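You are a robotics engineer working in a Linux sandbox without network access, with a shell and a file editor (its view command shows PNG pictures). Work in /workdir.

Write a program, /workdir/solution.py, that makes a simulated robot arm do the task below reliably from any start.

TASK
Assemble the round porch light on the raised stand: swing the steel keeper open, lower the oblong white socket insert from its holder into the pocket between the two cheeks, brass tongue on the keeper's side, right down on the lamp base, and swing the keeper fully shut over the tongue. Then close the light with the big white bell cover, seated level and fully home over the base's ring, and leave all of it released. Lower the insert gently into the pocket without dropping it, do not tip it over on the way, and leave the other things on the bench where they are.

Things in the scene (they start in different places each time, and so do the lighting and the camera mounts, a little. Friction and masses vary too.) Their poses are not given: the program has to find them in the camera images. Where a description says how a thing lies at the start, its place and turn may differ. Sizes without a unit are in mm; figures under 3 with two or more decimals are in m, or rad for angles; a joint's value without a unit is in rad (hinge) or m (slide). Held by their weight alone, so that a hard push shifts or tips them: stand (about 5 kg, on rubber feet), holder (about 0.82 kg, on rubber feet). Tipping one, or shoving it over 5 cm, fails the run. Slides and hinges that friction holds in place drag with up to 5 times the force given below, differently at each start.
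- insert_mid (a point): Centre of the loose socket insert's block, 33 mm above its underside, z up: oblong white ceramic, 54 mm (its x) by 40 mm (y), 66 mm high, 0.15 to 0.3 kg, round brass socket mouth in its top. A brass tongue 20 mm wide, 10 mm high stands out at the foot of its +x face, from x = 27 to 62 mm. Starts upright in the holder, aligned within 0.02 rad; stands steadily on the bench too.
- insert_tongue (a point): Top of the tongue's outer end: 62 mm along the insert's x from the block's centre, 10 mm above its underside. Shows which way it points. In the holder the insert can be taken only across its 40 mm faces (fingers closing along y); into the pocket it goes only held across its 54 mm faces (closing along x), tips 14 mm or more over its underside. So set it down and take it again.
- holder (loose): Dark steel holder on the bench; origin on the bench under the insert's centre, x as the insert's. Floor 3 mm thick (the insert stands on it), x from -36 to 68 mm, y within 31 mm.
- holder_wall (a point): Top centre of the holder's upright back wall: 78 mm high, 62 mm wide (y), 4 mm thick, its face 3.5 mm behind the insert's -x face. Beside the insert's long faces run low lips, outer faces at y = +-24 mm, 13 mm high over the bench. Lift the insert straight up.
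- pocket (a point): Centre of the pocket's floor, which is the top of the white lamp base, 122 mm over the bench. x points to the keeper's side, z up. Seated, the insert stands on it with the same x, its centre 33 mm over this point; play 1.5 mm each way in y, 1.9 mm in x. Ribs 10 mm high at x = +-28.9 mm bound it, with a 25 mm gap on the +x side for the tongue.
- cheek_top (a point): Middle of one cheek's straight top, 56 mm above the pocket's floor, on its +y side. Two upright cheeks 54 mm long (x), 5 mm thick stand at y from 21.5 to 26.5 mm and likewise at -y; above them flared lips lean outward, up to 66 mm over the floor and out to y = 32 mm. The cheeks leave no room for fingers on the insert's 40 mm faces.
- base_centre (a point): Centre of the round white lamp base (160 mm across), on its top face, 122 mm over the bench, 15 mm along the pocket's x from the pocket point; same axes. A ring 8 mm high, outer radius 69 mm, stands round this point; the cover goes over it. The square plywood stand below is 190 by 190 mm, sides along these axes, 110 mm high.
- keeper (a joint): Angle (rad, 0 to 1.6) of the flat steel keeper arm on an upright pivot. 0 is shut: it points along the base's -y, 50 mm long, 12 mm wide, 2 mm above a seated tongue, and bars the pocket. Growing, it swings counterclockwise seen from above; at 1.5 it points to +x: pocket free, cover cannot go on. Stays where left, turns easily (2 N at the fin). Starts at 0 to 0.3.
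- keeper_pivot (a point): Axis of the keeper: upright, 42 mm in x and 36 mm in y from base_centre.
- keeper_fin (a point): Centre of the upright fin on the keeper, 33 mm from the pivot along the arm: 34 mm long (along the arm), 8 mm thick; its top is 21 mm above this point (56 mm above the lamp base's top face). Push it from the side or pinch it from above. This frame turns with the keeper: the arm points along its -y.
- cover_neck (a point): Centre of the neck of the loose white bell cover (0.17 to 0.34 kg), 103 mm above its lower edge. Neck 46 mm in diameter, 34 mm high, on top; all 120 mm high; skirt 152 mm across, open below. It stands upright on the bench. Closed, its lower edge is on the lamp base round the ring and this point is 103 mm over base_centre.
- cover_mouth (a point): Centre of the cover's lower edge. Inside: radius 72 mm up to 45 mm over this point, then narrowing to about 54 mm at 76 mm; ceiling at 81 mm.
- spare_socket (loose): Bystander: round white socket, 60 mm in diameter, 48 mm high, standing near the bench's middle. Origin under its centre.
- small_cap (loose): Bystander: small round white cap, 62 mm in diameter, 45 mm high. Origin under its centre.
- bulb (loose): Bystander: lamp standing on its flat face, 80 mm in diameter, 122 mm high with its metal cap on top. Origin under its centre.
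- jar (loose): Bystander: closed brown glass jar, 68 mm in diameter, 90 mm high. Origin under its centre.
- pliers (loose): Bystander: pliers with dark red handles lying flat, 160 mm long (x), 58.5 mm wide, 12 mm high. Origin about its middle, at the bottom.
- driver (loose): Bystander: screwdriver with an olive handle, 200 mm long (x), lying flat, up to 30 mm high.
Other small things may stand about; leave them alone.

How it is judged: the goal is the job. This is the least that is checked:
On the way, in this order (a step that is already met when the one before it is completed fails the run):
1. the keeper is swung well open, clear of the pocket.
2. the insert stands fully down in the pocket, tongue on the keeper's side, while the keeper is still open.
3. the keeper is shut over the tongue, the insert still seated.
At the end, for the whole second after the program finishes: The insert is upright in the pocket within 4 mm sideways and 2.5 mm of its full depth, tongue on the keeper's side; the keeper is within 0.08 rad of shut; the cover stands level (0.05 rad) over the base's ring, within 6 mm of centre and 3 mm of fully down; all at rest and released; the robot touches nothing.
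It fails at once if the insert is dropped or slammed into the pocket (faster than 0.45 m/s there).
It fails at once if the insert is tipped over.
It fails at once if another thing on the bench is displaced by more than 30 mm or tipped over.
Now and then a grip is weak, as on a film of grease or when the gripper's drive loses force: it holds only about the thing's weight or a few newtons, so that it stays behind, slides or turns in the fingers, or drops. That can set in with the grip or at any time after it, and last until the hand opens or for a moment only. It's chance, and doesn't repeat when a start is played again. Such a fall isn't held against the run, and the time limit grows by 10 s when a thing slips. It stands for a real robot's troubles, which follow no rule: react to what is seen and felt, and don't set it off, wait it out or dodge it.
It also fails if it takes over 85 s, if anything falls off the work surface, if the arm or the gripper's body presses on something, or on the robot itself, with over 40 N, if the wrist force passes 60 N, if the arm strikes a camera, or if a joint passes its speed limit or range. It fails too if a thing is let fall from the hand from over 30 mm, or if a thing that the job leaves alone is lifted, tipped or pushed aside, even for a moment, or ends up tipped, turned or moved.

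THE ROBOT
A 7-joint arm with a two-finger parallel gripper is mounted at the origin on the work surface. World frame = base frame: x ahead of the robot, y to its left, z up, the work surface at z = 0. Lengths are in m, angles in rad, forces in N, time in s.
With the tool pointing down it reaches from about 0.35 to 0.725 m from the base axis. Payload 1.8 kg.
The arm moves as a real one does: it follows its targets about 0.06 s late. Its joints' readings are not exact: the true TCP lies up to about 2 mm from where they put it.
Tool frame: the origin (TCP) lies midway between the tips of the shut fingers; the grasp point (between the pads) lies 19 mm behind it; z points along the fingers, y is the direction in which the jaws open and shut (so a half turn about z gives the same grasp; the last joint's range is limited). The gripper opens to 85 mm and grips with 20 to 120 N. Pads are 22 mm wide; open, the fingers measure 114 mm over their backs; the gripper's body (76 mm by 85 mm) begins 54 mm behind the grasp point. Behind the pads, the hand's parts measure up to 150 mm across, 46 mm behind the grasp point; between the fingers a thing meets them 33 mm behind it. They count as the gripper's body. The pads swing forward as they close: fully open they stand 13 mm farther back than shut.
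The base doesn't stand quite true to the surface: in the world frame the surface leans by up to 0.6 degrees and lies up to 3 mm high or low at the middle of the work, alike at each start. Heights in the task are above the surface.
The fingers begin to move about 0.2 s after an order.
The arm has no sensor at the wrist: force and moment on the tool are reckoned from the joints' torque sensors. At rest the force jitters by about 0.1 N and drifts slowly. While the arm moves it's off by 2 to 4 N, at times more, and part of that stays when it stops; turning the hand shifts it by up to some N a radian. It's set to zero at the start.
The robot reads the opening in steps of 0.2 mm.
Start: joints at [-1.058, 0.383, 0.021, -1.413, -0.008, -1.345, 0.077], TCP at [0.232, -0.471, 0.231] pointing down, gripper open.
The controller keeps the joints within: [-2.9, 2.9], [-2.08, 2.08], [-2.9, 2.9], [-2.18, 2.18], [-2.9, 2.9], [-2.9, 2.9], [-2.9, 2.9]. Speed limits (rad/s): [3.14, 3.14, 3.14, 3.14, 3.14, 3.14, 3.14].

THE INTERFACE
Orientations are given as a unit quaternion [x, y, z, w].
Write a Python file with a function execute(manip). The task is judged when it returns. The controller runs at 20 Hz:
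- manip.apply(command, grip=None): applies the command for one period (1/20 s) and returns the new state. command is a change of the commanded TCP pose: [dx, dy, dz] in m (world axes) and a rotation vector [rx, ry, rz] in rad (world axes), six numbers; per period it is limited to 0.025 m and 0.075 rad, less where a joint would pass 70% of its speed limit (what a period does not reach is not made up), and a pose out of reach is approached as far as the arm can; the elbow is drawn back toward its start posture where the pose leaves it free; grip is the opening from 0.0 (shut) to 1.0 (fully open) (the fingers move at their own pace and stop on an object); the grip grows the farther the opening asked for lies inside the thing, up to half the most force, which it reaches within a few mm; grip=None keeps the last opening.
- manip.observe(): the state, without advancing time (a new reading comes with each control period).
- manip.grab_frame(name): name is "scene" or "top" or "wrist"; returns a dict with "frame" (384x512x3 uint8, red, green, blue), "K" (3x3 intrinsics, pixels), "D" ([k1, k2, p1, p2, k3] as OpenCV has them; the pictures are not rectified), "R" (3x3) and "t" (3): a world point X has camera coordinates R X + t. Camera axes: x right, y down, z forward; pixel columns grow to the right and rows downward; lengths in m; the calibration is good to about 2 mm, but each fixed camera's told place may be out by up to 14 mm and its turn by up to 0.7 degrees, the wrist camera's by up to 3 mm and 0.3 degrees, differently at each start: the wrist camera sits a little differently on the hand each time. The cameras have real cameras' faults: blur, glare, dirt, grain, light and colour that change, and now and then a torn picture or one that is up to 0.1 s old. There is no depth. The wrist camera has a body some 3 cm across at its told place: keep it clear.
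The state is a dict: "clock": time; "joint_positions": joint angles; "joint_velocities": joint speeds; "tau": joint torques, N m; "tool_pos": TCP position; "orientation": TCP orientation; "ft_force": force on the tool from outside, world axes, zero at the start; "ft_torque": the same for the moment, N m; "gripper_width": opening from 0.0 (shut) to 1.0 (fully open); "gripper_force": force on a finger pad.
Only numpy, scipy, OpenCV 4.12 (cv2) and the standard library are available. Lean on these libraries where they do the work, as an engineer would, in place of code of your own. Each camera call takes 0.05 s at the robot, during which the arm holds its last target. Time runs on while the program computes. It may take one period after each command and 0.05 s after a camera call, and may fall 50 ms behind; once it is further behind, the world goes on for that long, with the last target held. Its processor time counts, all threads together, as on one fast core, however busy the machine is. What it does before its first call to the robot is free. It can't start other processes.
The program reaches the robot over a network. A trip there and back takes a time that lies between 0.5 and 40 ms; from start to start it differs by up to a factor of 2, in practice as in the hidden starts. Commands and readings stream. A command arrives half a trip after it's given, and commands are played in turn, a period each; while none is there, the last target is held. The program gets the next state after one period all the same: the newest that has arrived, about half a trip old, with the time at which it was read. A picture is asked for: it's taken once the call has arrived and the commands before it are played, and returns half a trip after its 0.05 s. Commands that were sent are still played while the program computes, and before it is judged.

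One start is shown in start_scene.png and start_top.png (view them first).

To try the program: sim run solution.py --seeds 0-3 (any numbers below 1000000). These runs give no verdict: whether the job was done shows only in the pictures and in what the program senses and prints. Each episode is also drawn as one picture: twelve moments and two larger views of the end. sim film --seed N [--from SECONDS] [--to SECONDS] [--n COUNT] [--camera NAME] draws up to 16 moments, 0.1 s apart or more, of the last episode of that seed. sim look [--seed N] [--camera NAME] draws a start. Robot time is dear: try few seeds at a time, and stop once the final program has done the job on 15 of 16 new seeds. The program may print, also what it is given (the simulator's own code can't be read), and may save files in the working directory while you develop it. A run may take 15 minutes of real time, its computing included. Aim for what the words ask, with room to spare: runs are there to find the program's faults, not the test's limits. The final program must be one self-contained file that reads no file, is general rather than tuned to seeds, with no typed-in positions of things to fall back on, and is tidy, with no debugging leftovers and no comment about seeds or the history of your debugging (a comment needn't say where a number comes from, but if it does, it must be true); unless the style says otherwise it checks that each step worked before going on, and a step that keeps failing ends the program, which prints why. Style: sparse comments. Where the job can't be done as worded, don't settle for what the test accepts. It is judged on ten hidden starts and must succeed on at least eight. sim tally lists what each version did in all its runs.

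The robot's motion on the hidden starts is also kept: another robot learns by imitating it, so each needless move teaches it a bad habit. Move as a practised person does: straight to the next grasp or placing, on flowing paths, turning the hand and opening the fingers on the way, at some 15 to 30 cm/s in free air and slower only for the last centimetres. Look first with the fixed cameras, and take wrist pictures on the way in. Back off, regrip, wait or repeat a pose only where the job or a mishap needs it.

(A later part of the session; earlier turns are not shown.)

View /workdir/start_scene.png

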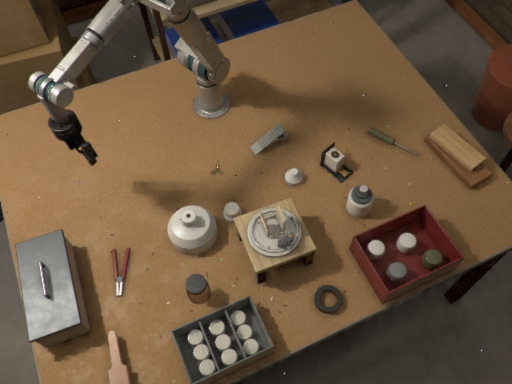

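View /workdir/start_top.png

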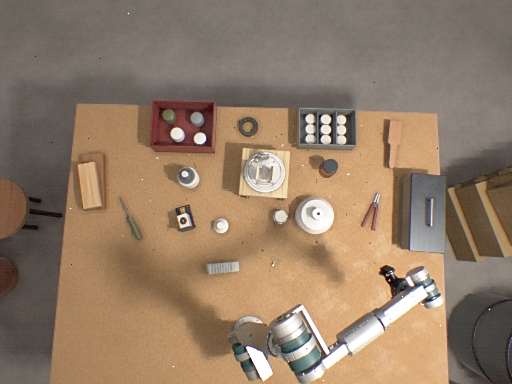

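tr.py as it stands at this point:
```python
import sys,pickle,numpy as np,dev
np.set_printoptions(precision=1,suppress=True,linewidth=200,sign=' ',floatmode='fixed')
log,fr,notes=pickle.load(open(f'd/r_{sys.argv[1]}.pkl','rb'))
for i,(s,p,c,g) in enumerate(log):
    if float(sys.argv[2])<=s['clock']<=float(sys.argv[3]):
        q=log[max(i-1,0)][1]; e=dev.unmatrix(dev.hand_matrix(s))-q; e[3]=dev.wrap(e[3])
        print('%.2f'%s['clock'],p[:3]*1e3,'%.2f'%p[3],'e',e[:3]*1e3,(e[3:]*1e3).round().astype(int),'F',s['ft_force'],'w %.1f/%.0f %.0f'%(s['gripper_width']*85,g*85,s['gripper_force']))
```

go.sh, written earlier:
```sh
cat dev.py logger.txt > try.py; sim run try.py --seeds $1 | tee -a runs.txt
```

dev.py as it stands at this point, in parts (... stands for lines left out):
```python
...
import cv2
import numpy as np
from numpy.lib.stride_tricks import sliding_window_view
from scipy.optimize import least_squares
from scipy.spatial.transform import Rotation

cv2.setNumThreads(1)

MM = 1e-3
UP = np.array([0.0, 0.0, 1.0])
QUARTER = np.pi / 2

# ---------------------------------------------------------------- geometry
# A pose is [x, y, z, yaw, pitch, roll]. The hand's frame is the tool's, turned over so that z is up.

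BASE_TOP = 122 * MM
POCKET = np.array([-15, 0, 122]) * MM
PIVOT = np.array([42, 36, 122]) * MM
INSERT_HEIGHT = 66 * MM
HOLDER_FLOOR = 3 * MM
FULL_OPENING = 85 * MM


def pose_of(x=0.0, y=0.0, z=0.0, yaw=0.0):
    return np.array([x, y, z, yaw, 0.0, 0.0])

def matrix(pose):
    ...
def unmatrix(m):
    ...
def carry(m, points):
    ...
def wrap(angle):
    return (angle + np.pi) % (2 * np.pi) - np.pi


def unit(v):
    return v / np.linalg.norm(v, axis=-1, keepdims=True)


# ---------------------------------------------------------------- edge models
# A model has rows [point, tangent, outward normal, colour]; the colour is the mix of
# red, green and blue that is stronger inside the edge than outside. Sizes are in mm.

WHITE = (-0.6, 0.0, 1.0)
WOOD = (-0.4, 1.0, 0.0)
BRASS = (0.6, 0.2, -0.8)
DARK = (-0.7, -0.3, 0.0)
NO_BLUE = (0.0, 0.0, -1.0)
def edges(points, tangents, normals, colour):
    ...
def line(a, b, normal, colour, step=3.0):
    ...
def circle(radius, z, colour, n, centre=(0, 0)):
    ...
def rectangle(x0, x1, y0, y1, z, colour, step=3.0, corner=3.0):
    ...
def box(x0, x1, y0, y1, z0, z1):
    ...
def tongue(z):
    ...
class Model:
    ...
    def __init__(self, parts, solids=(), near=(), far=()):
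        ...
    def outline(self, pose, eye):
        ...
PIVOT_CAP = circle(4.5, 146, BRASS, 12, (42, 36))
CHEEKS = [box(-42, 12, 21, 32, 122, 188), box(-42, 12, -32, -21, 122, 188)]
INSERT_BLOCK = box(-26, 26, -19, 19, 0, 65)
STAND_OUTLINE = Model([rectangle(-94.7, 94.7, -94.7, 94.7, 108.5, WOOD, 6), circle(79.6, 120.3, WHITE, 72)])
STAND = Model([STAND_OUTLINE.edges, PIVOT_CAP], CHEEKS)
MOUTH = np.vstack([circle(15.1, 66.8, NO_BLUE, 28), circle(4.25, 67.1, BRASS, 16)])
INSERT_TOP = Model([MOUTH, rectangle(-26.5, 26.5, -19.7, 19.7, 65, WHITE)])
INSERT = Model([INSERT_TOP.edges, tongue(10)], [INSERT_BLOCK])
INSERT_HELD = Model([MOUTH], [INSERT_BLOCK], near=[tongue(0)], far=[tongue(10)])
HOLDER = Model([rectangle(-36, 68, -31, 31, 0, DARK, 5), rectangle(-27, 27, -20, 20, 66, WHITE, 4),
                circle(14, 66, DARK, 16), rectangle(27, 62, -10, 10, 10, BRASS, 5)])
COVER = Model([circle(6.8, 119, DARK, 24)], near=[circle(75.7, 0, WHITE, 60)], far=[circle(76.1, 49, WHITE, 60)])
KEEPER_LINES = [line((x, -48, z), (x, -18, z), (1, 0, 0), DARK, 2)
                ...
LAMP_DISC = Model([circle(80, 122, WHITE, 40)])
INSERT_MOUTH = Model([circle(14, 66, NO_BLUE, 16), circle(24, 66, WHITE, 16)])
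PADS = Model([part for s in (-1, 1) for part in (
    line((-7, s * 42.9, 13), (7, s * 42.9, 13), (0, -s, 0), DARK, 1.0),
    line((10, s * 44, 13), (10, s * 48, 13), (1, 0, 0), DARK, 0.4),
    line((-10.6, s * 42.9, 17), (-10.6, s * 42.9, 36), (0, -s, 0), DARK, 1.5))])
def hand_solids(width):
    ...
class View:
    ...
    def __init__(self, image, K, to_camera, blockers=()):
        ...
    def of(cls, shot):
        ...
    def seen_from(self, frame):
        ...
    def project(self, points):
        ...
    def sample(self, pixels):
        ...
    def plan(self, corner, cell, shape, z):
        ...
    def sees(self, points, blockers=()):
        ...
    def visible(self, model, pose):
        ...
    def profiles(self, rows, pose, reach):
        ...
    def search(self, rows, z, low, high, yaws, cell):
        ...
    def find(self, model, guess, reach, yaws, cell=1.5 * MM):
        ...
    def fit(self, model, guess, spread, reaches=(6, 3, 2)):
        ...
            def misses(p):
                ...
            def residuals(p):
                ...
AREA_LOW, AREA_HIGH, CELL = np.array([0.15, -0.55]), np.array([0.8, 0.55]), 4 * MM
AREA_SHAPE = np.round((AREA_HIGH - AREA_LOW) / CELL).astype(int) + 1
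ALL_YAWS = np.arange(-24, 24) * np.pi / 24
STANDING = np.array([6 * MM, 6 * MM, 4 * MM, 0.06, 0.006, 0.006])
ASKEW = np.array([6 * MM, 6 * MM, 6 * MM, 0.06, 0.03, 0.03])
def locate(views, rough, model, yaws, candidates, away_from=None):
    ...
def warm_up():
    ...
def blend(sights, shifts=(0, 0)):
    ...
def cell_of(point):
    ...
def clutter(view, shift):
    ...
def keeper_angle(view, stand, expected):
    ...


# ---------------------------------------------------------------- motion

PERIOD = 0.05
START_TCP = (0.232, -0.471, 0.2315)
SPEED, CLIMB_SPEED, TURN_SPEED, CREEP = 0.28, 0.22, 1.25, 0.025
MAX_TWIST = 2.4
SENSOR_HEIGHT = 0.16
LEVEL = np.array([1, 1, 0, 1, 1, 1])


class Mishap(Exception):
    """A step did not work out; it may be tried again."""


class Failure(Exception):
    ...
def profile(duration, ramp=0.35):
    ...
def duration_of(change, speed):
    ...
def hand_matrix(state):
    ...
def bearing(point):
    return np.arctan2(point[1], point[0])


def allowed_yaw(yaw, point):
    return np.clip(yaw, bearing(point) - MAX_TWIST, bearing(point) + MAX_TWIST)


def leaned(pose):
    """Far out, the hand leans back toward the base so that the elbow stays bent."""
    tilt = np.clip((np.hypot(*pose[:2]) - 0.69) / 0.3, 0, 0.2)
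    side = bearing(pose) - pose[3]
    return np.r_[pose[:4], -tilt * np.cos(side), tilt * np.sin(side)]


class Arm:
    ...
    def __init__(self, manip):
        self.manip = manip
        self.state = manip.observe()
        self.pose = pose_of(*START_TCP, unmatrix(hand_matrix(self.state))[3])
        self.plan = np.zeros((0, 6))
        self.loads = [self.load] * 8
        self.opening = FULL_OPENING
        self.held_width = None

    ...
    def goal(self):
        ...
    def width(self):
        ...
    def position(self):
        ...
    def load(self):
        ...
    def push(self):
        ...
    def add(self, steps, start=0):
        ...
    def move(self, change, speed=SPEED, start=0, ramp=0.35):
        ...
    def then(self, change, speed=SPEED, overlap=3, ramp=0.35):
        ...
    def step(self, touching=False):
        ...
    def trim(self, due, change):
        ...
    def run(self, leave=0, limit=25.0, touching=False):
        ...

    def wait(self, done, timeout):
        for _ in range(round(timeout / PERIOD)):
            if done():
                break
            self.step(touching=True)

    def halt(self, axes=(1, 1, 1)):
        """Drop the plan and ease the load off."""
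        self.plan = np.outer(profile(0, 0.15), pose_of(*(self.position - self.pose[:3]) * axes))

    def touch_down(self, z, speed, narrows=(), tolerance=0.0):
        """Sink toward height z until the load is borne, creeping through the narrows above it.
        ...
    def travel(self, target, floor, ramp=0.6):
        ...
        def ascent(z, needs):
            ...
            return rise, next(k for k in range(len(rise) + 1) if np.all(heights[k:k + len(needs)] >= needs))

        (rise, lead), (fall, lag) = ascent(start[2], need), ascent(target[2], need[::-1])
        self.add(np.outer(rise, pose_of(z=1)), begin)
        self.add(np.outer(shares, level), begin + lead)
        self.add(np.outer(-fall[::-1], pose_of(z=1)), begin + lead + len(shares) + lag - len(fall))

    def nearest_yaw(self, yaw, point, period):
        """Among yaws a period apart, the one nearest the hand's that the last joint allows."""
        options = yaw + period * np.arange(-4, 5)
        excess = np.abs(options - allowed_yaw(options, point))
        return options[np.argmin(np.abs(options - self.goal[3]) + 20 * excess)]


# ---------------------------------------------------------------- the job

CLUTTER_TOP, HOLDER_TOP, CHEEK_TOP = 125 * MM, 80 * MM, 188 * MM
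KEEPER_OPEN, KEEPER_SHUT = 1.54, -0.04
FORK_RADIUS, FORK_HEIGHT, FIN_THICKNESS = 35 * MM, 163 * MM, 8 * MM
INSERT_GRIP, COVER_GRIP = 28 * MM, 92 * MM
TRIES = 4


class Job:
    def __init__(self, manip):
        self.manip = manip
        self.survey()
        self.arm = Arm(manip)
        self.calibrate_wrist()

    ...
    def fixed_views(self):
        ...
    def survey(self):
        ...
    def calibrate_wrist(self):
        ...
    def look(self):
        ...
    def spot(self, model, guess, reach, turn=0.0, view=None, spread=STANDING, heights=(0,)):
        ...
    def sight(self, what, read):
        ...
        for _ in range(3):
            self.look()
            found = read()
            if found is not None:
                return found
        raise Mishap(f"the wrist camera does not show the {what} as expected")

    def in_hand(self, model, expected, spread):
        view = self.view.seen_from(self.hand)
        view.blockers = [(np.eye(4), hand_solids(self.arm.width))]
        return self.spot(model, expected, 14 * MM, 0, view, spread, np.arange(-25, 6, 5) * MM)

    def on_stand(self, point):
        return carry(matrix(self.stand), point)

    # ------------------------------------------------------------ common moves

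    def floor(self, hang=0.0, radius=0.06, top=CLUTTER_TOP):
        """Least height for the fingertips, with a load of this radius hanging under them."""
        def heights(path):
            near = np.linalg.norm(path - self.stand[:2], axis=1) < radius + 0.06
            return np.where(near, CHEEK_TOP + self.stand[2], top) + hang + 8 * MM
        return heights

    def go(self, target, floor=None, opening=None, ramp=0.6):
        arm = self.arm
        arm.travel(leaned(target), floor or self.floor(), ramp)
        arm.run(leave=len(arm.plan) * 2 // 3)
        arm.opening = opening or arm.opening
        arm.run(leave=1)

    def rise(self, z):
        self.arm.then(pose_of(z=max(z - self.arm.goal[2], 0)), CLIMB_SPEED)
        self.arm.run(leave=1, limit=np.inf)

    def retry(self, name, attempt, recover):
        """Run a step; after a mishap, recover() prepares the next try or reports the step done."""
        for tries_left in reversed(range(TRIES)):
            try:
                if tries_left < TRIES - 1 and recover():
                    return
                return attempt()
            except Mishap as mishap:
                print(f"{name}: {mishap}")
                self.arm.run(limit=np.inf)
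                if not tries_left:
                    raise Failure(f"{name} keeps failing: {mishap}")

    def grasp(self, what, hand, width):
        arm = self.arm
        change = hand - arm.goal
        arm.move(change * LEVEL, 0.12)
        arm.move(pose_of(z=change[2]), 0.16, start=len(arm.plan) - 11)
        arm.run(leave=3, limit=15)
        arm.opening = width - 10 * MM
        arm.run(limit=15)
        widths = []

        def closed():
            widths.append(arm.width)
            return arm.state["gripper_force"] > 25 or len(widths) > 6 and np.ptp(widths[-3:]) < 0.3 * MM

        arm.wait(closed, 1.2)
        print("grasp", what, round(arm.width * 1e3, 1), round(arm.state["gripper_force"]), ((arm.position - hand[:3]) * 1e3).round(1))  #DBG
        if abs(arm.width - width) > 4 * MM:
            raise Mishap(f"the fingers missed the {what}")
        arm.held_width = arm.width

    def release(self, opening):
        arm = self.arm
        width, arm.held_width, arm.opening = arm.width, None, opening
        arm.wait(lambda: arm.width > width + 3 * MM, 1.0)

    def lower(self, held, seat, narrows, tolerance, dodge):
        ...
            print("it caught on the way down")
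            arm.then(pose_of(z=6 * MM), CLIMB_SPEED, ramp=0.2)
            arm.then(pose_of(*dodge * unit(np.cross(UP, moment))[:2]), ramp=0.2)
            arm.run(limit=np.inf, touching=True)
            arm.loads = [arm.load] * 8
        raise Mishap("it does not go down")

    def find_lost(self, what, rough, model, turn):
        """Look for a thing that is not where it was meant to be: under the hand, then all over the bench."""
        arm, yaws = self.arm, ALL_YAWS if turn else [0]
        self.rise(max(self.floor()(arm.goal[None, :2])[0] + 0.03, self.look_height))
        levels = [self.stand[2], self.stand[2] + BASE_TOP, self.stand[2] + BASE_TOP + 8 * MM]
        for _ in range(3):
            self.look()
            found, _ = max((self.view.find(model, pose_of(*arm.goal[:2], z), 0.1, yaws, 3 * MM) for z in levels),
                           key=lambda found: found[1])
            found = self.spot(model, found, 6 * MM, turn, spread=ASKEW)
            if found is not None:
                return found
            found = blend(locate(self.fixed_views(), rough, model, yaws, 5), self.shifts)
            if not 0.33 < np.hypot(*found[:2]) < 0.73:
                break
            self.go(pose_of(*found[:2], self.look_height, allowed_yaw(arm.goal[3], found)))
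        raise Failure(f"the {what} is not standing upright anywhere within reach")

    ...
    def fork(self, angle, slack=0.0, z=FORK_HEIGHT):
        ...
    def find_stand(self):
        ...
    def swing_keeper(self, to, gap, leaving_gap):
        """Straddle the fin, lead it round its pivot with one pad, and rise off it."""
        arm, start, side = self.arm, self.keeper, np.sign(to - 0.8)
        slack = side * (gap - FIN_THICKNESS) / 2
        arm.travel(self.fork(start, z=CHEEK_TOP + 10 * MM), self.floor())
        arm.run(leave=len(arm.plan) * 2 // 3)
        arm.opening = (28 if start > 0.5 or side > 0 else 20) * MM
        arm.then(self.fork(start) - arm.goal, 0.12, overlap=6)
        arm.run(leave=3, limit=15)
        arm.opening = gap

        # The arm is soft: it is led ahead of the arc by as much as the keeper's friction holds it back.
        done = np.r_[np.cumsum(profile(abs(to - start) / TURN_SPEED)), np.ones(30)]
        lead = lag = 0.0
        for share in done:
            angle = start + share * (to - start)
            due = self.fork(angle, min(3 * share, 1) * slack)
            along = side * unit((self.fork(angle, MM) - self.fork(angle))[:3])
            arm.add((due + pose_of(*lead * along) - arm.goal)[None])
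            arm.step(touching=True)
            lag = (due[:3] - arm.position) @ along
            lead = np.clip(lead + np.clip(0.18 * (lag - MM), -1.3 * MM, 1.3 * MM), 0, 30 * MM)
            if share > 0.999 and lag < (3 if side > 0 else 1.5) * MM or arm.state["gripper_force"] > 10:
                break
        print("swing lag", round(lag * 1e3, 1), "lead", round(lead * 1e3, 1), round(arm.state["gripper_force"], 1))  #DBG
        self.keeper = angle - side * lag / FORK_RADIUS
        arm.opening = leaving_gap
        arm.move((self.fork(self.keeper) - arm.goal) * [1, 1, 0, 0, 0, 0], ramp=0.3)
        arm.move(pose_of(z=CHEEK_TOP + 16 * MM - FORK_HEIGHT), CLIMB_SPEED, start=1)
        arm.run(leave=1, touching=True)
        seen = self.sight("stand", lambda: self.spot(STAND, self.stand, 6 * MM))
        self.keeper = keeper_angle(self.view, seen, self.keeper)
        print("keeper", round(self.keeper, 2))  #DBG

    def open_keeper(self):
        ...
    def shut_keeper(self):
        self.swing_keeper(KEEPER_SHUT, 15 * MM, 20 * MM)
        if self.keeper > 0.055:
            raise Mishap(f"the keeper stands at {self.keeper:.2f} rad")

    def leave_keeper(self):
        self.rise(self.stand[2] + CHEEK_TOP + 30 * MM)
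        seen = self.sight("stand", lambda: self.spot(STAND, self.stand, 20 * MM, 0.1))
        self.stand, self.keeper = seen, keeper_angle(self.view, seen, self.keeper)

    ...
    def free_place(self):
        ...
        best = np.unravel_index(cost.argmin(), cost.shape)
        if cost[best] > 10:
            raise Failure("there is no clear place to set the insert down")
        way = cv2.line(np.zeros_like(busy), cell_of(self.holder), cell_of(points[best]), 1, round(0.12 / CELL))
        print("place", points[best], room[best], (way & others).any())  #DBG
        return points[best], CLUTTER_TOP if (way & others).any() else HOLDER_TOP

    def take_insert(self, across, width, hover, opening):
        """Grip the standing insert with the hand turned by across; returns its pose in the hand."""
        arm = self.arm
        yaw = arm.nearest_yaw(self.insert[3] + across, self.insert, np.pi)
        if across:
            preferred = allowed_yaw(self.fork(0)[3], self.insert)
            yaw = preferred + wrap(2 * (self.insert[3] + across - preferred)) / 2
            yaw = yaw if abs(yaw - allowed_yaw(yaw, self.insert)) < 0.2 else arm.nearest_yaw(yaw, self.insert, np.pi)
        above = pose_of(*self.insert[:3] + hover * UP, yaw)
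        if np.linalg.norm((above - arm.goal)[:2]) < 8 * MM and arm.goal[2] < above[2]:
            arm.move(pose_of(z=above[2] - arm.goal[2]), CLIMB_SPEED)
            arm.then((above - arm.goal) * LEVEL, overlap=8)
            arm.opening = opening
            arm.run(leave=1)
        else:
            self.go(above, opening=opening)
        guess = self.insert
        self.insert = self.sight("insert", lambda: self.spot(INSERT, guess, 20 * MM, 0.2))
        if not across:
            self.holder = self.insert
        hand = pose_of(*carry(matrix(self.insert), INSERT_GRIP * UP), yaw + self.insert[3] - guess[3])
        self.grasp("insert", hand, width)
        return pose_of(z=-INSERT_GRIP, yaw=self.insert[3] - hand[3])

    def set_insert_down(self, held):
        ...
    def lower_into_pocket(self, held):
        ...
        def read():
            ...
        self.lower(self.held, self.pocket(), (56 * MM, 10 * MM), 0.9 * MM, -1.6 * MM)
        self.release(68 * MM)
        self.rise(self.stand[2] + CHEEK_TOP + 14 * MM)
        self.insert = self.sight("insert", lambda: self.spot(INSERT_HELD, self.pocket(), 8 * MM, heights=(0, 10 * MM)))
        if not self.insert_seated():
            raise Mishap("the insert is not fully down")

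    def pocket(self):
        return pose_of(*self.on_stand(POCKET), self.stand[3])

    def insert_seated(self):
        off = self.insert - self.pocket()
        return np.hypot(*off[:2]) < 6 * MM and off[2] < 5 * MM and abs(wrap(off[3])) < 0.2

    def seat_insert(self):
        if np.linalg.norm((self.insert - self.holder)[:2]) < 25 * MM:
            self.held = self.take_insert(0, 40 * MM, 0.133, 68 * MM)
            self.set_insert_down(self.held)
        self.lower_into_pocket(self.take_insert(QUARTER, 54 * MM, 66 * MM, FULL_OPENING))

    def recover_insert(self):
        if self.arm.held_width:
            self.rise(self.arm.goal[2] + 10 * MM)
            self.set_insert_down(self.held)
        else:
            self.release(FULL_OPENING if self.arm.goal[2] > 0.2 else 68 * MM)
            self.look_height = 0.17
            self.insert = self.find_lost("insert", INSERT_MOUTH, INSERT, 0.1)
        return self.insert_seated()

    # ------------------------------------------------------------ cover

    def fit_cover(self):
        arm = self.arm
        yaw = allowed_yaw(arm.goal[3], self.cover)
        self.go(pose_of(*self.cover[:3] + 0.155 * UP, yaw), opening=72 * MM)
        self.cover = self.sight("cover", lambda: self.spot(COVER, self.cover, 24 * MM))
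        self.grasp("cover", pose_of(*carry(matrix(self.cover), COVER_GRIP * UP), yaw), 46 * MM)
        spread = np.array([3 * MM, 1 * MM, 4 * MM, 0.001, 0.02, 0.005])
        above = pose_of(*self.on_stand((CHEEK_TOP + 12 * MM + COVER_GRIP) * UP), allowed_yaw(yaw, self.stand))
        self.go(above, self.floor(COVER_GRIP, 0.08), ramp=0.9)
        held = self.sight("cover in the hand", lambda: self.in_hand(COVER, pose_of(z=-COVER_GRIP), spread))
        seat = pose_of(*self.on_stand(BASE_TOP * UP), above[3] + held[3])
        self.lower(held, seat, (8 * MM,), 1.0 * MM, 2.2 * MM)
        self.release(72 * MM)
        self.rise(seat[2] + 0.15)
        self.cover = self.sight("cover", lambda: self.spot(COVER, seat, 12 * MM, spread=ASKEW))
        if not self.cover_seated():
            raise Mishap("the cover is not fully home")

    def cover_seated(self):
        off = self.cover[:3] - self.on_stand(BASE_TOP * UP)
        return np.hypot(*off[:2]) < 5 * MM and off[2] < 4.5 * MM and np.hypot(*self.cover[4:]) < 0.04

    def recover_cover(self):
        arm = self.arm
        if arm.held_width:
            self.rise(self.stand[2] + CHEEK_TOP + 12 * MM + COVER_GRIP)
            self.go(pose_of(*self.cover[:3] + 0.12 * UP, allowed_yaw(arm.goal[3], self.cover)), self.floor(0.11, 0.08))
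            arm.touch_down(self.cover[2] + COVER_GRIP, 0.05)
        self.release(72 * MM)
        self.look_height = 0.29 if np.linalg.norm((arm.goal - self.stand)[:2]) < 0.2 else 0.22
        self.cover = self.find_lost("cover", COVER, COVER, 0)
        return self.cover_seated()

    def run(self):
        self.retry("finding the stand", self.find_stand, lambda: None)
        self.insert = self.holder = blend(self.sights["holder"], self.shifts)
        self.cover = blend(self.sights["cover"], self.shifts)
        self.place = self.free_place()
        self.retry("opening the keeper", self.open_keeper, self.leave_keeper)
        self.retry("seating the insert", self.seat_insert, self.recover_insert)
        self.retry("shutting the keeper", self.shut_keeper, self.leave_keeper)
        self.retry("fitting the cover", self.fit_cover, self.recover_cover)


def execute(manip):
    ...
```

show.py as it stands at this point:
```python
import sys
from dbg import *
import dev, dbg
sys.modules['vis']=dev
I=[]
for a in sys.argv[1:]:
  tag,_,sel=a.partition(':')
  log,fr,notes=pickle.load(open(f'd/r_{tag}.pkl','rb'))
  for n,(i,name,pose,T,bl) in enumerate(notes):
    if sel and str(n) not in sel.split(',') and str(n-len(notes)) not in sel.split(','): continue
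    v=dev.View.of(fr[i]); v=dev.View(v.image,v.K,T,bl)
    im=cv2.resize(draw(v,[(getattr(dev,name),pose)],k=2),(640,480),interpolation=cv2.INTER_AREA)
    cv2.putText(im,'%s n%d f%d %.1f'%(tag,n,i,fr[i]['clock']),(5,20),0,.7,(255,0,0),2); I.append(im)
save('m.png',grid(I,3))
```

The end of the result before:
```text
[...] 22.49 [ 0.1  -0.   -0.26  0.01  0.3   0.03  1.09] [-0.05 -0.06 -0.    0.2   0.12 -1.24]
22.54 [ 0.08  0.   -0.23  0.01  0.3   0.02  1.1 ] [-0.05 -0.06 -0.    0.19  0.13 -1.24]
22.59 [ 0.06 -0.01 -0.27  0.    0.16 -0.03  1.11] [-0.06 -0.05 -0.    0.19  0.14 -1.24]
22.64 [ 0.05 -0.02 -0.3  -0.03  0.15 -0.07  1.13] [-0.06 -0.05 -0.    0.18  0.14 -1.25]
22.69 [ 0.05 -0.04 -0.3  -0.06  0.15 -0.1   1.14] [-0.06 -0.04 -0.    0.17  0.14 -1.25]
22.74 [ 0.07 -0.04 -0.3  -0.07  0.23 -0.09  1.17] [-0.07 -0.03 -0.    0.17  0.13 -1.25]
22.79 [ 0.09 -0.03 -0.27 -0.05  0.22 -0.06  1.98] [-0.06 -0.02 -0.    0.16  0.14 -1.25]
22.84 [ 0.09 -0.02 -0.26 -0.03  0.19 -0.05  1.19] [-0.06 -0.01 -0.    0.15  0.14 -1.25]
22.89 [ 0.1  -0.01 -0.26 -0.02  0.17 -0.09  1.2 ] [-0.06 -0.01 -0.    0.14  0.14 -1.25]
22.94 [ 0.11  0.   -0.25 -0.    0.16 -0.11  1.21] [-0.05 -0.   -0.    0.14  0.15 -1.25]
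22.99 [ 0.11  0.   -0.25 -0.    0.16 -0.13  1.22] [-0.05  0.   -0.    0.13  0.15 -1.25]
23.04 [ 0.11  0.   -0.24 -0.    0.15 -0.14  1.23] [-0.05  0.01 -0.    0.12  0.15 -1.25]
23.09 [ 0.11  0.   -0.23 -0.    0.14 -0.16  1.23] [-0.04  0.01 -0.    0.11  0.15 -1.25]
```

```bash
cd /workdir && cat kin.py; python3 tr.py b162 15.3 15.75; python3 - <<'E'
import pickle,numpy as np
np.set_printoptions(precision=2,suppress=True)
log,fr,n=pickle.load(open(f'/workdir/d/r_ecb6.pkl','rb'))
for l in log[::2]:
    if 29.0<l[0]['clock']<30.3 or 21<l[0]['clock']<22: print(round(l[0]['clock'],2),np.array(l[0]['joint_positions']),l[1][:3]*1e3)
E
```

```text
import pickle,numpy as np
from scipy.spatial.transform import Rotation as Ro
AX=np.array([[0,0,1],[0,1,0],[0,0,1],[0,-1,0],[0,0,1],[0,-1,0],[0,0,1.]])
LK=np.array([[0,.0608,.2136],[0,0,.4412],[0,-.0576,0],[0,0,.3666],[0,-.0398,0],[0,0,.309],[0,0,0]])
def fk(q):
    Rs=Ro.from_rotvec(AX*q[:,None]).as_matrix(); R=np.eye(3);p=np.zeros(3);A=[];O=[]
    for j in range(7):
        R=R@Rs[j];A.append(R@AX[j]);O.append(p);p=p+R@LK[j]
    A=np.array(A);return p,R@np.diag([-1,-1,1]),np.r_[np.cross(A,p-np.array(O)).T,A.T]
Q0=np.array([-1.058,0.383,0.021,-1.413,-0.008,-1.345,0.077])
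def load(n):
    log=pickle.load(open(f'd/{n}.pkl','rb'))[0]
    if n=='survey':
        P=np.array([l[1] for l in log]);R=Ro.from_quat([l[2] for l in log])
        C=np.c_[np.diff(P,axis=0,prepend=P[:1]),np.r_[[[0,0,0]],(R[1:]*R[:-1].inv()).as_rotvec()]]
        C[0]=C[1]/3
    else: C=np.array([l[2] for l in log])
    g=lambda k:np.array([l[0][k] for l in log])
    return g('clock'),C,g('joint_positions'),g('joint_velocities'),g
def targets(C,k,q0=Q0):
    q=q0.copy();p,R,J=fk(q);out=[]
    for c in C:
        p=p+c[:3];R=Ro.from_rotvec(c[3:]).as_matrix()@R
        for it in range(3):
            p1,R1,J=fk(q);Ji=np.linalg.pinv(J)
            q=q+Ji@np.r_[p-p1,Ro.from_matrix(R@R1.T).as_rotvec()]+(it==0)*k*(np.eye(7)-Ji@J)@((Q0-q)*[0,1,1,1,1,1,0])
        out.append(q)
    return np.array(out)
15.34 [ 359.7  223.2  146.2] -1.70 e [-2.7 -1.2 -6.1] [-1 -3 -7] F [ 3.5 -0.4 -2.7] w 53.0/44 64
15.39 [ 361.3  222.1  157.2] -1.70 e [-3.1 -0.9 -6.1] [ 1 -3 -7] F [ 1.9 -1.0 -3.3] w 53.0/44 64
15.44 [ 363.7  220.5  168.2] -1.70 e [-3.9  0.2 -6.1] [ 3 -3 -7] F [ 2.0  0.2 -3.0] w 53.5/44 30
15.49 [ 367.2  218.2  179.2] -1.70 e [-5.3  1.9 -6.2] [  1   0 -10] F [ 0.9 -0.2 -2.4] w 53.5/44 18
15.54 [ 371.8  215.1  190.2] -1.70 e [-5.8  1.9 -6.2] [  3  -1 -11] F [ 1.3 -0.1 -2.5] w 53.5/44 17
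15.59 [ 377.6  211.2  200.9] -1.70 e [-6.0  1.4 -6.3] [  3  -3 -11] F [ 1.7 -0.1 -2.7] w 52.8/44 71
15.64 [ 384.6  206.5  210.7] -1.70 e [-6.8  1.5 -6.3] [  4  -4 -12] F [ 2.4 -0.6 -2.1] w 52.8/44 71
15.69 [ 392.8  201.0  218.5] -1.70 e [-7.0  2.4 -6.0] [  4  -2 -12] F [ 2.1 -1.1 -2.4] w 52.8/44 71
15.74 [ 402.0  194.8  223.7] -1.70 e [-7.2  3.1 -4.7] [  5   0 -10] F [ 1.6 -0.2 -0.5] w 52.8/44 71
21.04 [ 0.07  0.74  0.18 -0.9  -0.19 -1.45  1.34] [697.63  47.85 197.46]
21.14 [ 0.07  0.75  0.2  -0.9  -0.21 -1.44  1.22] [705.55  48.8  197.14]
21.24 [ 0.06  0.75  0.22 -0.9  -0.23 -1.42  1.1 ] [713.47  49.75 196.82]
21.34 [ 0.05  0.75  0.24 -0.89 -0.24 -1.4   0.98] [721.39  50.69 196.5 ]
21.44 [ 0.03  0.76  0.26 -0.89 -0.25 -1.38  0.86] [729.22  51.63 196.19]
21.54 [ 0.02  0.76  0.29 -0.89 -0.26 -1.36  0.74] [736.32  52.48 195.9 ]
21.64 [ 0.01  0.76  0.3  -0.88 -0.26 -1.35  0.64] [741.65  53.11 195.69]
21.74 [-0.    0.77  0.31 -0.88 -0.26 -1.34  0.57] [744.65  53.47 194.38]
21.84 [-0.01  0.77  0.32 -0.88 -0.25 -1.33  0.53] [745.72  53.6  188.33]
21.94 [-0.01  0.77  0.3  -0.89 -0.25 -1.3   0.52] [745.88  53.62 177.55]
29.04 [-0.16  0.49  0.1  -1.09 -0.04 -1.57  1.81] [583.61 -79.54 291.44]
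29.14 [-0.12  0.52  0.12 -1.04 -0.05 -1.59  1.86] [599.1  -56.23 291.44]
29.24 [-0.09  0.55  0.13 -0.98 -0.07 -1.61  1.9 ] [614.39 -33.23 291.44]
29.34 [-0.05  0.59  0.14 -0.92 -0.08 -1.64  1.94] [628.76 -11.6  291.44]
29.44 [-0.02  0.63  0.16 -0.85 -0.09 -1.66  1.98] [641.22   7.16 291.44]
29.54 [ 0.01  0.66  0.17 -0.79 -0.1  -1.69  2.  ] [650.88  21.69 291.44]
29.64 [ 0.03  0.69  0.18 -0.74 -0.11 -1.71  2.02] [657.34  31.41 291.44]
29.74 [ 0.04  0.71  0.19 -0.71 -0.12 -1.73  2.03] [660.87  36.72 291.12]
29.84 [ 0.05  0.72  0.19 -0.69 -0.12 -1.74  2.04] [662.28  38.85 290.19]
29.94 [ 0.05  0.72  0.19 -0.69 -0.13 -1.74  2.04] [662.6   39.33 289.52]
30.1 [ 0.05  0.72  0.19 -0.69 -0.13 -1.74  2.03] [662.56  39.53 286.44]
30.2 [ 0.05  0.72  0.18 -0.7  -0.13 -1.72  2.03] [662.41  40.04 279.44]
```

```bash
cd /workdir && cp dev.py dev_v4.py && python3 - <<'E'
s=open('dev.py').read()
def R(a,b):
    global s
    assert s.count(a)==1,(s.count(a),a); s=s.replace(a,b)
def B(a,b,new):
    global s
    i=s.index(a); j=s.index(b,i); s=s[:i]+new+s[j:]
R('INSERT_HEIGHT = 66 * MM\n','')
B('\n    def nearest_yaw','\n\n# ------','')
R('''def leaned(pose)''','''def nearest_yaw(yaw, period, near, point):
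    """Among yaws a period apart, the one nearest to near that the last joint allows at this point."""
    options = yaw + period * np.arange(-4, 5)
    excess = np.abs(options - allowed_yaw(options, point))
    return options[np.argmin(np.abs(options - near) + 20 * excess)]


def leaned(pose)''')
R('''FORK_RADIUS, FORK_HEIGHT, FIN_THICKNESS = 35 * MM, 163 * MM, 8 * MM
INSERT_GRIP, COVER_GRIP = 28 * MM, 92 * MM
''','''FORK_RADIUS, FORK_HEIGHT, FORK_TOE, SWING_SPEED = 35 * MM, 163 * MM, 0.12, 1.1
FIN_THICKNESS, HALF_PAD = 8 * MM, 11 * MM
INSERT_GRIP, COVER_GRIP = 28 * MM, 92 * MM
CLEARANCE = 8 * MM
SAG = 18 * MM  # further clearance under a carried thing, which may slide down in the fingers
''')
R("top) + hang + 8 * MM","top) + hang + CLEARANCE")
R('''        self.manip = manip
        self.survey()''','''        self.manip = manip
        self.held = None
        self.survey()''')
B('    def in_hand(self','    def on_stand','''    def in_hand(self, model, spread):
        """Pose of the held thing in the hand's frame, or None."""
        view = self.view.seen_from(self.hand)
        view.blockers = [(np.eye(4), hand_solids(self.arm.width))]
        return self.spot(model, self.held, 14 * MM, 0, view, spread, np.arange(-35, 11, 5) * MM)

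    def insert_in_hand(self):
        tilts = 0.004 + 0.006 * np.abs([np.cos(self.held[3]), np.sin(self.held[3])])
        return self.in_hand(INSERT_HELD, np.array([3 * MM, 0.5 * MM, 3 * MM, 0.004, *tilts]))

    def cover_in_hand(self):
        return self.in_hand(COVER, np.array([3 * MM, 1 * MM, 4 * MM, 0.001, 0.02, 0.005]))

''')
B('    def go(self','    def rise','''    def go(self, target, floor=None, opening=None, ramp=0.6, leave=1):
        arm = self.arm
        arm.travel(leaned(target), floor or self.floor(), ramp)
        arm.run(leave=len(arm.plan) * 2 // 3)
        arm.opening = opening or arm.opening
        arm.run(leave)

''')
B('    def retry(self','    def release','''    def retry(self, name, attempt, recover):
        """Run a step; after a mishap, recover() prepares the next try or reports the step done."""
        for tried in range(TRIES):
            try:
                if tried:
                    self.arm.run(limit=np.inf)
                    if recover():
                        return
                return attempt()
            except Mishap as mishap:
                print(f"{name}: {mishap}")
        raise Failure(f"{name} keeps failing")

    def grasp(self, what, pose, grip, yaw, width):
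        """Come down on a standing thing and grip it with the fingertips this high over its underside."""
        arm, opening = self.arm, self.arm.opening
        change = pose_of(*carry(matrix(pose), grip * UP), yaw) - arm.goal
        arm.move(change * LEVEL, 0.12)
        arm.move(pose_of(z=change[2]), 0.16, start=len(arm.plan) - 11)
        arm.run(leave=3, limit=15)
        for _ in range(TRIES):
            force = arm.close(width - 10 * MM)
            print("grasp", what, round(arm.width * 1e3, 1), round(force), ((arm.position - arm.goal[:3]) * 1e3).round(1))  #DBG
            if abs(arm.width - width) > 4 * MM:
                raise Mishap(f"the fingers missed the {what}")
            if force > FIRM:
                arm.held_width, self.held = arm.width, pose_of(z=-grip, yaw=pose[3] - yaw)
                return
            print(f"the grip on the {what} is weak")
            arm.release(opening)
        raise Mishap(f"the fingers do not hold the {what}")

''')
B('    def release(self','    def find_lost','''    def hand_for(self, seat):
        """Hand pose that stands the held thing on the seat."""
        arm, held = self.arm, self.held
        hand = pose_of(yaw=arm.goal[3] + wrap(seat[3] - held[3] - arm.goal[3]))
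        if np.hypot(*held[4:]) > 0.04:
            hand[4:] = unmatrix(matrix(pose_of(yaw=seat[3])) @ np.linalg.inv(matrix(held)))[4:]
        hand[:3] = seat[:3] - carry(matrix(hand), held[:3])
        return hand

    def lower(self, in_hand, seat, narrows, tolerance, dodge):
        """Bring the held thing down on its seat. Where it catches, the wrist moment tells on
        which side, and the hand lifts a little and shifts by dodge toward that side."""
        arm, hand = self.arm, self.hand_for(seat)
        arm.move((hand - arm.goal) * LEVEL, 0.1)
        arm.run(leave=10)
        for _ in range(TRIES):
            short = arm.touch_down(hand[2], 0.12, narrows, tolerance)
            moment = arm.push[3:] - np.cross((self.held[2] - SENSOR_HEIGHT) * UP, arm.push[:3])
            print("lower short", round(short * 1e3, 1), ((arm.position - hand[:3]) * 1e3).round(1), arm.push.round(2), (np.cross(UP, moment) / arm.push[2] * 1e3).round())  #DBG
            if short < min(narrows) / 2:
                return
            arm.run(limit=np.inf, touching=True)
            self.look()
            now = in_hand()
            if now is not None and np.linalg.norm((now - self.held)[:3]) > 2.5 * MM:
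                print("it has shifted in the fingers")
                short, self.held = short + now[2] - self.held[2], now
                if short < min(narrows) / 2:
                    return
            else:
                print("it caught on the way down")
                seat = seat + pose_of(*dodge * unit(np.cross(UP, moment))[:2])
            hand = self.hand_for(seat)
            arm.then(pose_of(z=5 * MM), CLIMB_SPEED, ramp=0.2)
            arm.then((hand - arm.goal) * LEVEL, ramp=0.2)
            arm.run(limit=np.inf, touching=True)
            arm.loads = [arm.load] * 8
        raise Mishap("it does not go down")

''')
R('''    def halt(self''','''    def close(self, opening):
        """Close the fingers until they press or stand still; returns their force."""
        self.opening, widths = opening, []
        self.run(limit=15)

        def closed():
            widths.append(self.width)
            return self.state["gripper_force"] > FIRM or len(widths) > 6 and np.ptp(widths[-4:]) < 0.3 * MM

        self.wait(closed, 1.2)
        return self.state["gripper_force"]

    def release(self, opening):
        width, self.held_width, self.opening = self.width, None, opening
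        self.wait(lambda: self.width > min(width + 3 * MM, opening - MM), 1.0)

    def halt(self''')
R('MAX_TWIST = 2.4\n','MAX_TWIST = 2.4\nFIRM = 25.0\n')
R('def find_lost(self, what, rough, model, turn)','def find_lost(self, what, rough, model, turn, height)')
R('0.03, self.look_height))','0.03, height))'); R('*found[:2], self.look_height,','*found[:2], height,')
R("slack = side * (gap - FIN_THICKNESS) / 2","slack = side * ((gap - FIN_THICKNESS) / 2 - FORK_TOE * HALF_PAD)")
R("arm.opening = (28 if start > 0.5 or side > 0 else 20) * MM","arm.opening = (20 if start < 0.5 and side < 0 else 28) * MM")
B("        # The arm is soft: it is led","            along =",'''        # The hand is toed in, so that the pad's outer edge pushes, where the lever is longest.
        # The soft arm is led ahead of the arc by as much as the keeper's friction holds it back.
        done = np.r_[np.cumsum(profile(abs(to - start) / SWING_SPEED)), np.ones(30)]
        lead = 0.0
        for share in done:
            angle, bite = start + share * (to - start), min(3 * share, 1)
            due = self.fork(angle, bite * slack) + pose_of(yaw=bite * side * FORK_TOE)
''')
R("angle - side * lag / FORK_RADIUS","angle - side * lag / (FORK_RADIUS + HALF_PAD)")
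R("KEEPER_SHUT, 15 * MM","KEEPER_SHUT, 14 * MM")
B('    def take_insert','    def pocket(self','''    def take_insert(self, yaw, width, hover, opening):
        arm, guess = self.arm, self.insert
        above = pose_of(*guess[:3] + hover * UP, yaw)
        if np.linalg.norm((above - arm.goal)[:2]) < 8 * MM and arm.goal[2] < above[2]:
            arm.move(pose_of(z=above[2] - arm.goal[2]), CLIMB_SPEED)
            arm.then((above - arm.goal) * LEVEL, overlap=8)
            arm.opening = opening
            arm.run(leave=1)
        else:
            self.go(above, opening=opening)
        self.insert = self.sight("insert", lambda: self.spot(INSERT, guess, 20 * MM, 0.2))
        self.grasp("insert", self.insert, INSERT_GRIP, yaw + self.insert[3] - guess[3], width)

    def set_insert_down(self, top):
        """Stand the insert on the bench, turned as it will be in the pocket if the wrist allows."""
        arm, shut = self.arm, self.fork(0)[3]
        seat = pose_of(*self.place, self.holder[2] - HOLDER_FLOOR, self.stand[3] + allowed_yaw(shut, self.place) - shut)
        yaw = nearest_yaw(seat[3] - self.held[3], 2 * np.pi, arm.goal[3], seat)
        above = pose_of(*seat[:3] + (INSERT_GRIP + SAG + 2 * CLEARANCE) * UP, yaw)
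        self.go(above, self.floor(INSERT_GRIP + SAG, 0.065, top), leave=3)
        self.held = self.sight("insert in the hand", self.insert_in_hand)
        hand = self.hand_for(seat)
        arm.move((hand - arm.goal) * [0, 0, 0, 0, 1, 1])
        print("set down", round(1e3 *  #DBG
        arm.touch_down(hand[2], 0.1)
        , 1))  #DBG
        arm.release(FULL_OPENING)
        self.insert = pose_of(*carry(matrix(arm.goal), self.held[:3])[:2], *seat[2:4])

    def lower_into_pocket(self):
        def read():
            held = self.insert_in_hand()
            if held is None:
                return None
            self.view.blockers.append((self.hand @ matrix(held), [box(-30, 65, -23, 23, -2, 68)]))
            stand = self.spot(STAND, self.stand, 6 * MM)
            return None if stand is None else (held, stand)

        yaw = nearest_yaw(self.stand[3] - self.held[3], 2 * np.pi, self.arm.goal[3], self.stand)
        above = pose_of(*self.pocket()[:2], self.over_cheeks(INSERT_GRIP + SAG), yaw)
        self.go(above, self.floor(INSERT_GRIP + SAG, 0.065), ramp=0.9)
        self.held, self.stand = self.sight("insert over the pocket", read)
        self.lower(self.insert_in_hand, self.pocket(), (56 * MM, 10 * MM), 0.9 * MM, -1.6 * MM)
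        self.arm.release(68 * MM)
        self.rise(self.over_cheeks(6 * MM))
        self.insert = self.sight("insert", lambda: self.spot(INSERT_HELD, self.pocket(), 8 * MM, heights=(0, 10 * MM)))
        if not self.insert_seated():
            raise Mishap("the insert is not fully down")

''')
R('''    def floor(self, hang''','''    def over_cheeks(self, hang):
        return self.stand[2] + CHEEK_TOP + CLEARANCE + hang

    def floor(self, hang''')
R("np.where(near, CHEEK_TOP + self.stand[2], top) + hang + CLEARANCE","np.where(near, self.over_cheeks(hang), top + CLEARANCE + hang)")
R("self.rise(self.stand[2] + CHEEK_TOP + 30 * MM)","self.rise(self.over_cheeks(22 * MM))")
B('    def seat_insert','    # ----------','''    def seat_insert(self):
        if np.linalg.norm((self.insert - self.holder)[:2]) < 25 * MM:
            self.take_insert(nearest_yaw(self.insert[3], np.pi, self.arm.goal[3], self.insert), 40 * MM, 0.133, 68 * MM)
            self.holder = self.insert
            self.set_insert_down(self.tallest)
        shut = allowed_yaw(self.fork(0)[3], self.insert)
        self.take_insert(nearest_yaw(self.insert[3] + QUARTER, np.pi, shut, self.insert), 54 * MM, 66 * MM, FULL_OPENING)
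        self.lower_into_pocket()

    def recover_insert(self):
        arm = self.arm
        if arm.held_width:
            self.rise(arm.goal[2] + 10 * MM)
            self.set_insert_down(CLUTTER_TOP)
        else:
            arm.release(max(arm.width, 68 * MM))
            self.insert = self.find_lost("insert", INSERT_MOUTH, INSERT, 0.1, 0.17)
        return self.insert_seated()

''')
R("self.place = self.free_place()","self.place, self.tallest = self.free_place()")
B('        self.grasp("cover"','        self.rise(seat[2] + 0.15)','''        self.grasp("cover", np.r_[self.cover[:3], self.cover[3:]], COVER_GRIP, yaw, 46 * MM)
        self.held[3] = 0
        centre = self.on_stand(BASE_TOP * UP)
        above = pose_of(*centre[:2], self.over_cheeks(COVER_GRIP + SAG), allowed_yaw(yaw, centre))
        self.go(above, self.floor(COVER_GRIP + SAG, 0.08), ramp=0.9)
        self.held = self.sight("cover in the hand", self.cover_in_hand)
        seat = pose_of(*centre, above[3] + self.held[3])
        self.lower(self.cover_in_hand, seat, (8 * MM,), 1.0 * MM, 2.2 * MM)
        arm.release(72 * MM)
''')
R('''        self.cover = self.sight("cover", lambda: self.spot(COVER, self.cover, 24 * MM))
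        self.grasp("cover", np.r_[self.cover[:3], self.cover[3:]], COVER_GRIP, yaw, 46 * MM)
        self.held[3] = 0
''','''        self.cover = self.sight("cover", lambda: self.spot(COVER, pose_of(*self.cover[:3], yaw), 24 * MM))
        self.grasp("cover", self.cover, COVER_GRIP, yaw, 46 * MM)
''')
B('    def recover_cover','    def run(self)','''    def recover_cover(self):
        arm = self.arm
        if arm.held_width:
            self.rise(self.over_cheeks(COVER_GRIP + SAG))
            above = pose_of(*self.bench_cover[:3] + (COVER_GRIP + 2 * SAG) * UP, allowed_yaw(arm.goal[3], self.bench_cover))
            self.go(above, self.floor(COVER_GRIP + SAG, 0.08))
            arm.touch_down(self.bench_cover[2] + COVER_GRIP, 0.04)
        arm.release(72 * MM)
        near_stand = np.linalg.norm((arm.goal - self.stand)[:2]) < 0.2
        self.cover = self.find_lost("cover", COVER, COVER, 0, 0.29 if near_stand else 0.22)
        return self.cover_seated()

''')
R('self.cover = blend(self.sights["cover"], self.shifts)','self.cover = self.cover_start = blend(self.sights["cover"], self.shifts)')
s=s.replace('self.bench_cover','self.cover_start')
open('dev.py','w').write(s)
E
python3 -c "import dev"; grep -n "self.release\|nearest_yaw\|look_height" dev.py; sh go.sh 8-10
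```

```text
371:def nearest_yaw(yaw, period, near, point):
844:        yaw = nearest_yaw(seat[3] - self.held[3], 2 * np.pi, arm.goal[3], seat)
865:        yaw = nearest_yaw(self.stand[3] - self.held[3], 2 * np.pi, self.arm.goal[3], self.stand)
885:            self.take_insert(nearest_yaw(self.insert[3], np.pi, self.arm.goal[3], self.insert), 40 * MM, 0.133, 68 * MM)
889:        self.take_insert(nearest_yaw(self.insert[3] + QUARTER, np.pi, shut, self.insert), 54 * MM, 66 * MM, FULL_OPENING)
seed 8: ran (35.27 s, 0.71 s of it while the program computed)
  peaks (forces smoothed over 0.04 s; joint_speed as a share of its limit): {'wrist_N': 19.99, 'joint_speed': 0.41}
  printed:
    pads [-0.4  0.1  0.7 -1.5 -0.  -0.1] 1.0 [ 75.3  -0.5 143.7]
    3.77 spot STAND_OUTLINE [592.7  53.4  -2.6 166.4   0.7   4.5] [-10.   13.   -2.6 -29.9] 0.54 0.91
       fin 0.23 2.97 2.21 expected 0.15
    place [0.298 0.266] 0.08072559 False
    swing lag 2.2 lead 16.0 1.7
    6.78 spot STAND [592.3  52.6  -2.5 168.8   1.8  -5.5] [-0.3 -0.8  0.1  2.4] 0.47 0.69
       fin 1.6 3.04 1.88 expected 1.49
    keeper 1.6
    8.38 spot INSERT [ 447.5  286.6    0.7 -375.6   -5.3    0.1] [ 0.  -0.   0.7 17.1] 0.74 0.94
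    grasp insert 39.2 64 [ 0.6 -0.2 -0.2]
    11.48 spot INSERT_HELD [ -1.6  -0.  -27.7  -1.4  16.4   0. ] [-1.6 -0.   0.3 -1.4] 0.56 0.7
    set down -1.0
    14.33 spot INSERT [297.6 263.7  -2.6 171.6   2.5  -1.6] [ 1.2 -2.  -0.3  5.2] 0.71 0.89
    grasp insert 53.0 65 [ 0.7 -0.4  0.2]
    17.89 spot INSERT_HELD [  -1.1   -0.2  -28.1 1570.5    2.6    6.3] [-1.1 -0.2 -0.1 -0.2] 0.68 1.0
    17.89 spot STAND [592.8  52.4  -2.7 170.6   2.2   2.5] [ 0.1 -1.  -0.1  4.1] 0.49 0.95
    lower short 0.7 [ 0.8 -0.3  0.7] [-0.22  0.45  8.75  0.16  0.08  0.06] [-4.  8.  0.]
    20.84 spot INSERT_HELD [579.2  49.3 119.4 161.    0.5   0.5] [ 0.9 -0.3  0.1 -9.5] 0.66 0.78
    swing lag 1.0 lead 5.1 4.4
    25.25 spot STAND [592.5  52.8  -2.7 167.8   1.8   3.3] [-0.3  0.4  0.  -2.7] 0.58 0.88
       fin -0.03 3.56 2.47 expected -0.02
    keeper -0.03
    27.35 spot COVER [  483.2  -336.     -3.2 -1560.2    -0.      1.4] [ 2.3 -2.1 -3.2  0. ] 0.8 0.99
    grasp cover 44.5 50 [ 0.2  0.  -0.5]
    31.26 spot COVER [  0.6   0.2 -90.8   0.   -3.4   2.4] [0.6 0.2 1.2 0. ] 0.57 0.79
    lower short 1.3 [ 0.2 -0.4  1.3] [-0.63  2.07  7.55  0.07  0.5   0.04] [-45. -59.   0.]
    33.91 spot COVER [  593.3    52.9   120.1 -1560.2     4.4     2.6] [0.2 0.7 0.8 0. ] 0.8 0.78
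    done: insert seated, keeper shut, cover home
    LOG 9de5
seed 9: ran (34.7 s, 0.64 s of it while the program computed)
  peaks (forces smoothed over 0.04 s; joint_speed as a share of its limit): {'wrist_N': 10.83, 'joint_speed': 0.4}
  printed:
    pads [ 0.4 -2.   0.9 -0.1 -0.  -0. ] 1.0 [ 75.3  -0.3 143.7]
    3.45 spot STAND_OUTLINE [605.6 -75.9  -2.6 164.   -3.2  -0.3] [ -0.8  -8.2  -2.6 -32.3] 0.56 0.74
       fin 0.18 2.87 2.06 expected 0.15
    place [ 0.358 -0.126] 0.0807876 False
    swing lag 2.4 lead 22.4 2.6
    6.51 spot STAND [606.8 -74.   -2.3 159.7  -5.6  -1. ] [ 1.2  1.9  0.3 -4.3] 0.39 0.86
       fin 1.44 2.8 2.33 expected 1.49
    keeper 1.44
    8.31 spot INSERT [ 418.2 -259.3   -0.8 -431.    -7.     4.6] [ -0.5  -0.3  -0.8 -38.3] 0.73 0.94
    grasp insert 39.2 63 [ 0.3 -0.8  0.1]
    11.37 spot INSERT_HELD [ -1.8   0.7 -27.4   2.2  10.7   8.6] [-1.8  0.7  0.6  2.2] 0.54 0.82
    set down 0.3
    14.12 spot INSERT [ 356.5 -128.4   -2.9  179.7    5.4   -0.7] [ 0.4 -2.9  0.9 15.6] 0.7 0.75
    grasp insert 53.0 64 [ 0.7 -0.9  0.4]
    17.27 spot INSERT_HELD [  -1.1   -0.3  -27.5 1570.9    4.9    9.7] [-1.1 -0.3  0.5  0.1] 0.66 0.82
    17.27 spot STAND [606.  -75.5  -2.6 153.7  -6.3   5.2] [  0.3   0.3   0.  -10.3] 0.42 0.77
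    lower short 1.4 [ 0.8 -0.9  1.4] [-0.08  1.06  6.45  0.12  0.07  0.06] [ -8. -12.   0.]
    20.18 spot INSERT_HELD [591.  -79.8 120.4 150.2   6.5   1.9] [ 0.5 -1.3  1.  -3.5] 0.68 0.72
    swing lag 1.1 lead 6.8 5.3
    24.33 spot STAND [605.1 -75.9  -2.6 162.5  -2.5  -0.1] [-0.8 -0.3 -0.   8.8] 0.58 0.74
       fin -0.03 3.62 2.54 expected -0.02
    keeper -0.03
    26.23 spot COVER [  519.9   277.9    -2.5 -1577.1    -0.3     3.4] [-1.7 -0.7 -2.5 -0. ] 0.8 0.99
    grasp cover 44.5 49 [ 0.3 -1.   0.3]
    29.99 spot COVER [ -0.3   0.5 -91.3  -0.   -3.9   3.6] [-0.3  0.5  0.7  0. ] 0.53 0.73
    lower short 1.1 [ 0.5 -0.3  1.1] [-0.02  0.77  7.28  0.2   0.29  0.03] [-39.   1.   0.]
    33.34 spot COVER [  605.5   -76.    120.3 -1577.1     1.9     2.9] [ 0.2  0.3  0.9 -0. ] 0.69 0.76
    done: insert seated, keeper shut, cover home
    LOG 060d
seed 10: ran (34.08 s, 0.51 s of it while the program computed)
  peaks (forces smoothed over 0.04 s; joint_speed as a share of its limit): {'wrist_N': 13.88, 'joint_speed': 0.51}
  printed:
    pads [-1.3  0.9 -0.8  1.4  0.   0.1] 0.972972972972973 [ 75.3  -0.4 143.7]
    3.58 spot STAND_OUTLINE [ 654.1    6.7   -2.8 -219.7   -3.4    5.6] [  3.1  -9.6  -2.8 -23.3] 0.57 0.84
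       fin 0.2 3.77 2.77 expected 0.15
    place [0.522 0.246] 0.076000005 False
    swing lag 2.7 lead 19.0 2.8
    6.93 spot STAND [ 653.3    7.7   -3.2 -215.8   -2.7    2.5] [-0.8  1.  -0.4  3.9] 0.39 0.61
       fin 1.47 3.5 2.69 expected 1.48
    keeper 1.47
    9.14 spot INSERT [406.3 332.2  -0.5 103.7  -6.2   6. ] [ -4.2  -0.   -0.5 -27.2] 0.72 0.94
    grasp insert 39.2 62 [-0.1 -0.7 -0.6]
    12.21 spot INSERT_HELD [  1.   -0.1 -26.1   0.7  -0.    0.7] [ 1.  -0.1  1.9  0.7] 0.64 0.77
    set down 1.0
    15.02 spot INSERT [ 522.4  243.4   -1.9 -232.6    0.8   -2.8] [ -0.6  -2.3   1.6 -12.9] 0.65 0.82
    grasp insert 53.0 66 [-0.3 -0.7 -2.3]
    18.23 spot INSERT_HELD [  -1.7   -0.2  -26.3 1571.     2.2    7.1] [-1.7 -0.2  1.7  0.2] 0.67 0.89
    18.23 spot STAND [ 653.4    5.4   -2.9 -213.8    0.4   -0.6] [-0.7 -1.2 -0.   5.8] 0.45 0.9
    lower short 0.4 [ 0.7 -0.4  0.4] [-1.06  0.7   6.82 -0.07 -0.2   0.12] [ 58. -30.   0.]
    21.13 spot INSERT_HELD [ 639.8    8.1  119.  -207.5   -2.3    0.6] [ 1.  -0.5 -0.2  6.3] 0.66 0.83
    swing lag -0.1 lead 5.9 6.3
    25.29 spot STAND [ 653.9    6.2   -2.6 -217.6   -6.6    4.3] [ 0.5  0.8  0.3 -3.7] 0.59 0.82
       fin -0.02 3.61 2.51 expected -0.04
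    keeper -0.02
    26.91 spot COVER [  524.8  -228.9    -3.4 -1943.9     1.7     6. ] [-0.7 -1.5 -3.4 -0.2] 0.81 1.0
    grasp cover 44.3 63 [ 1.  -0.4 -0.4]
    30.42 spot COVER [  0.4   0.7 -91.1  -0.2  -1.    6. ] [0.4 0.7 0.9 0. ] 0.61 0.79
    lower short 1.1 [ 0.1 -0.3  1.1] [ 1.24 -0.58  6.67  0.34  0.59 -0.16] [-136.   73.    0.]
    32.73 spot COVER [  653.9     5.8   119.8 -1943.8     5.6     6.3] [0.5 0.3 0.6 0. ] 0.78 0.79
    done: insert seated, keeper shut, cover home
    LOG 397e
seed 8 drawn, picture: /workdir/pics/film_31_8.png
seed 9 drawn, picture: /workdir/pics/film_31_9.png
seed 10 drawn, picture: /workdir/pics/film_31_10.png
3 run
```

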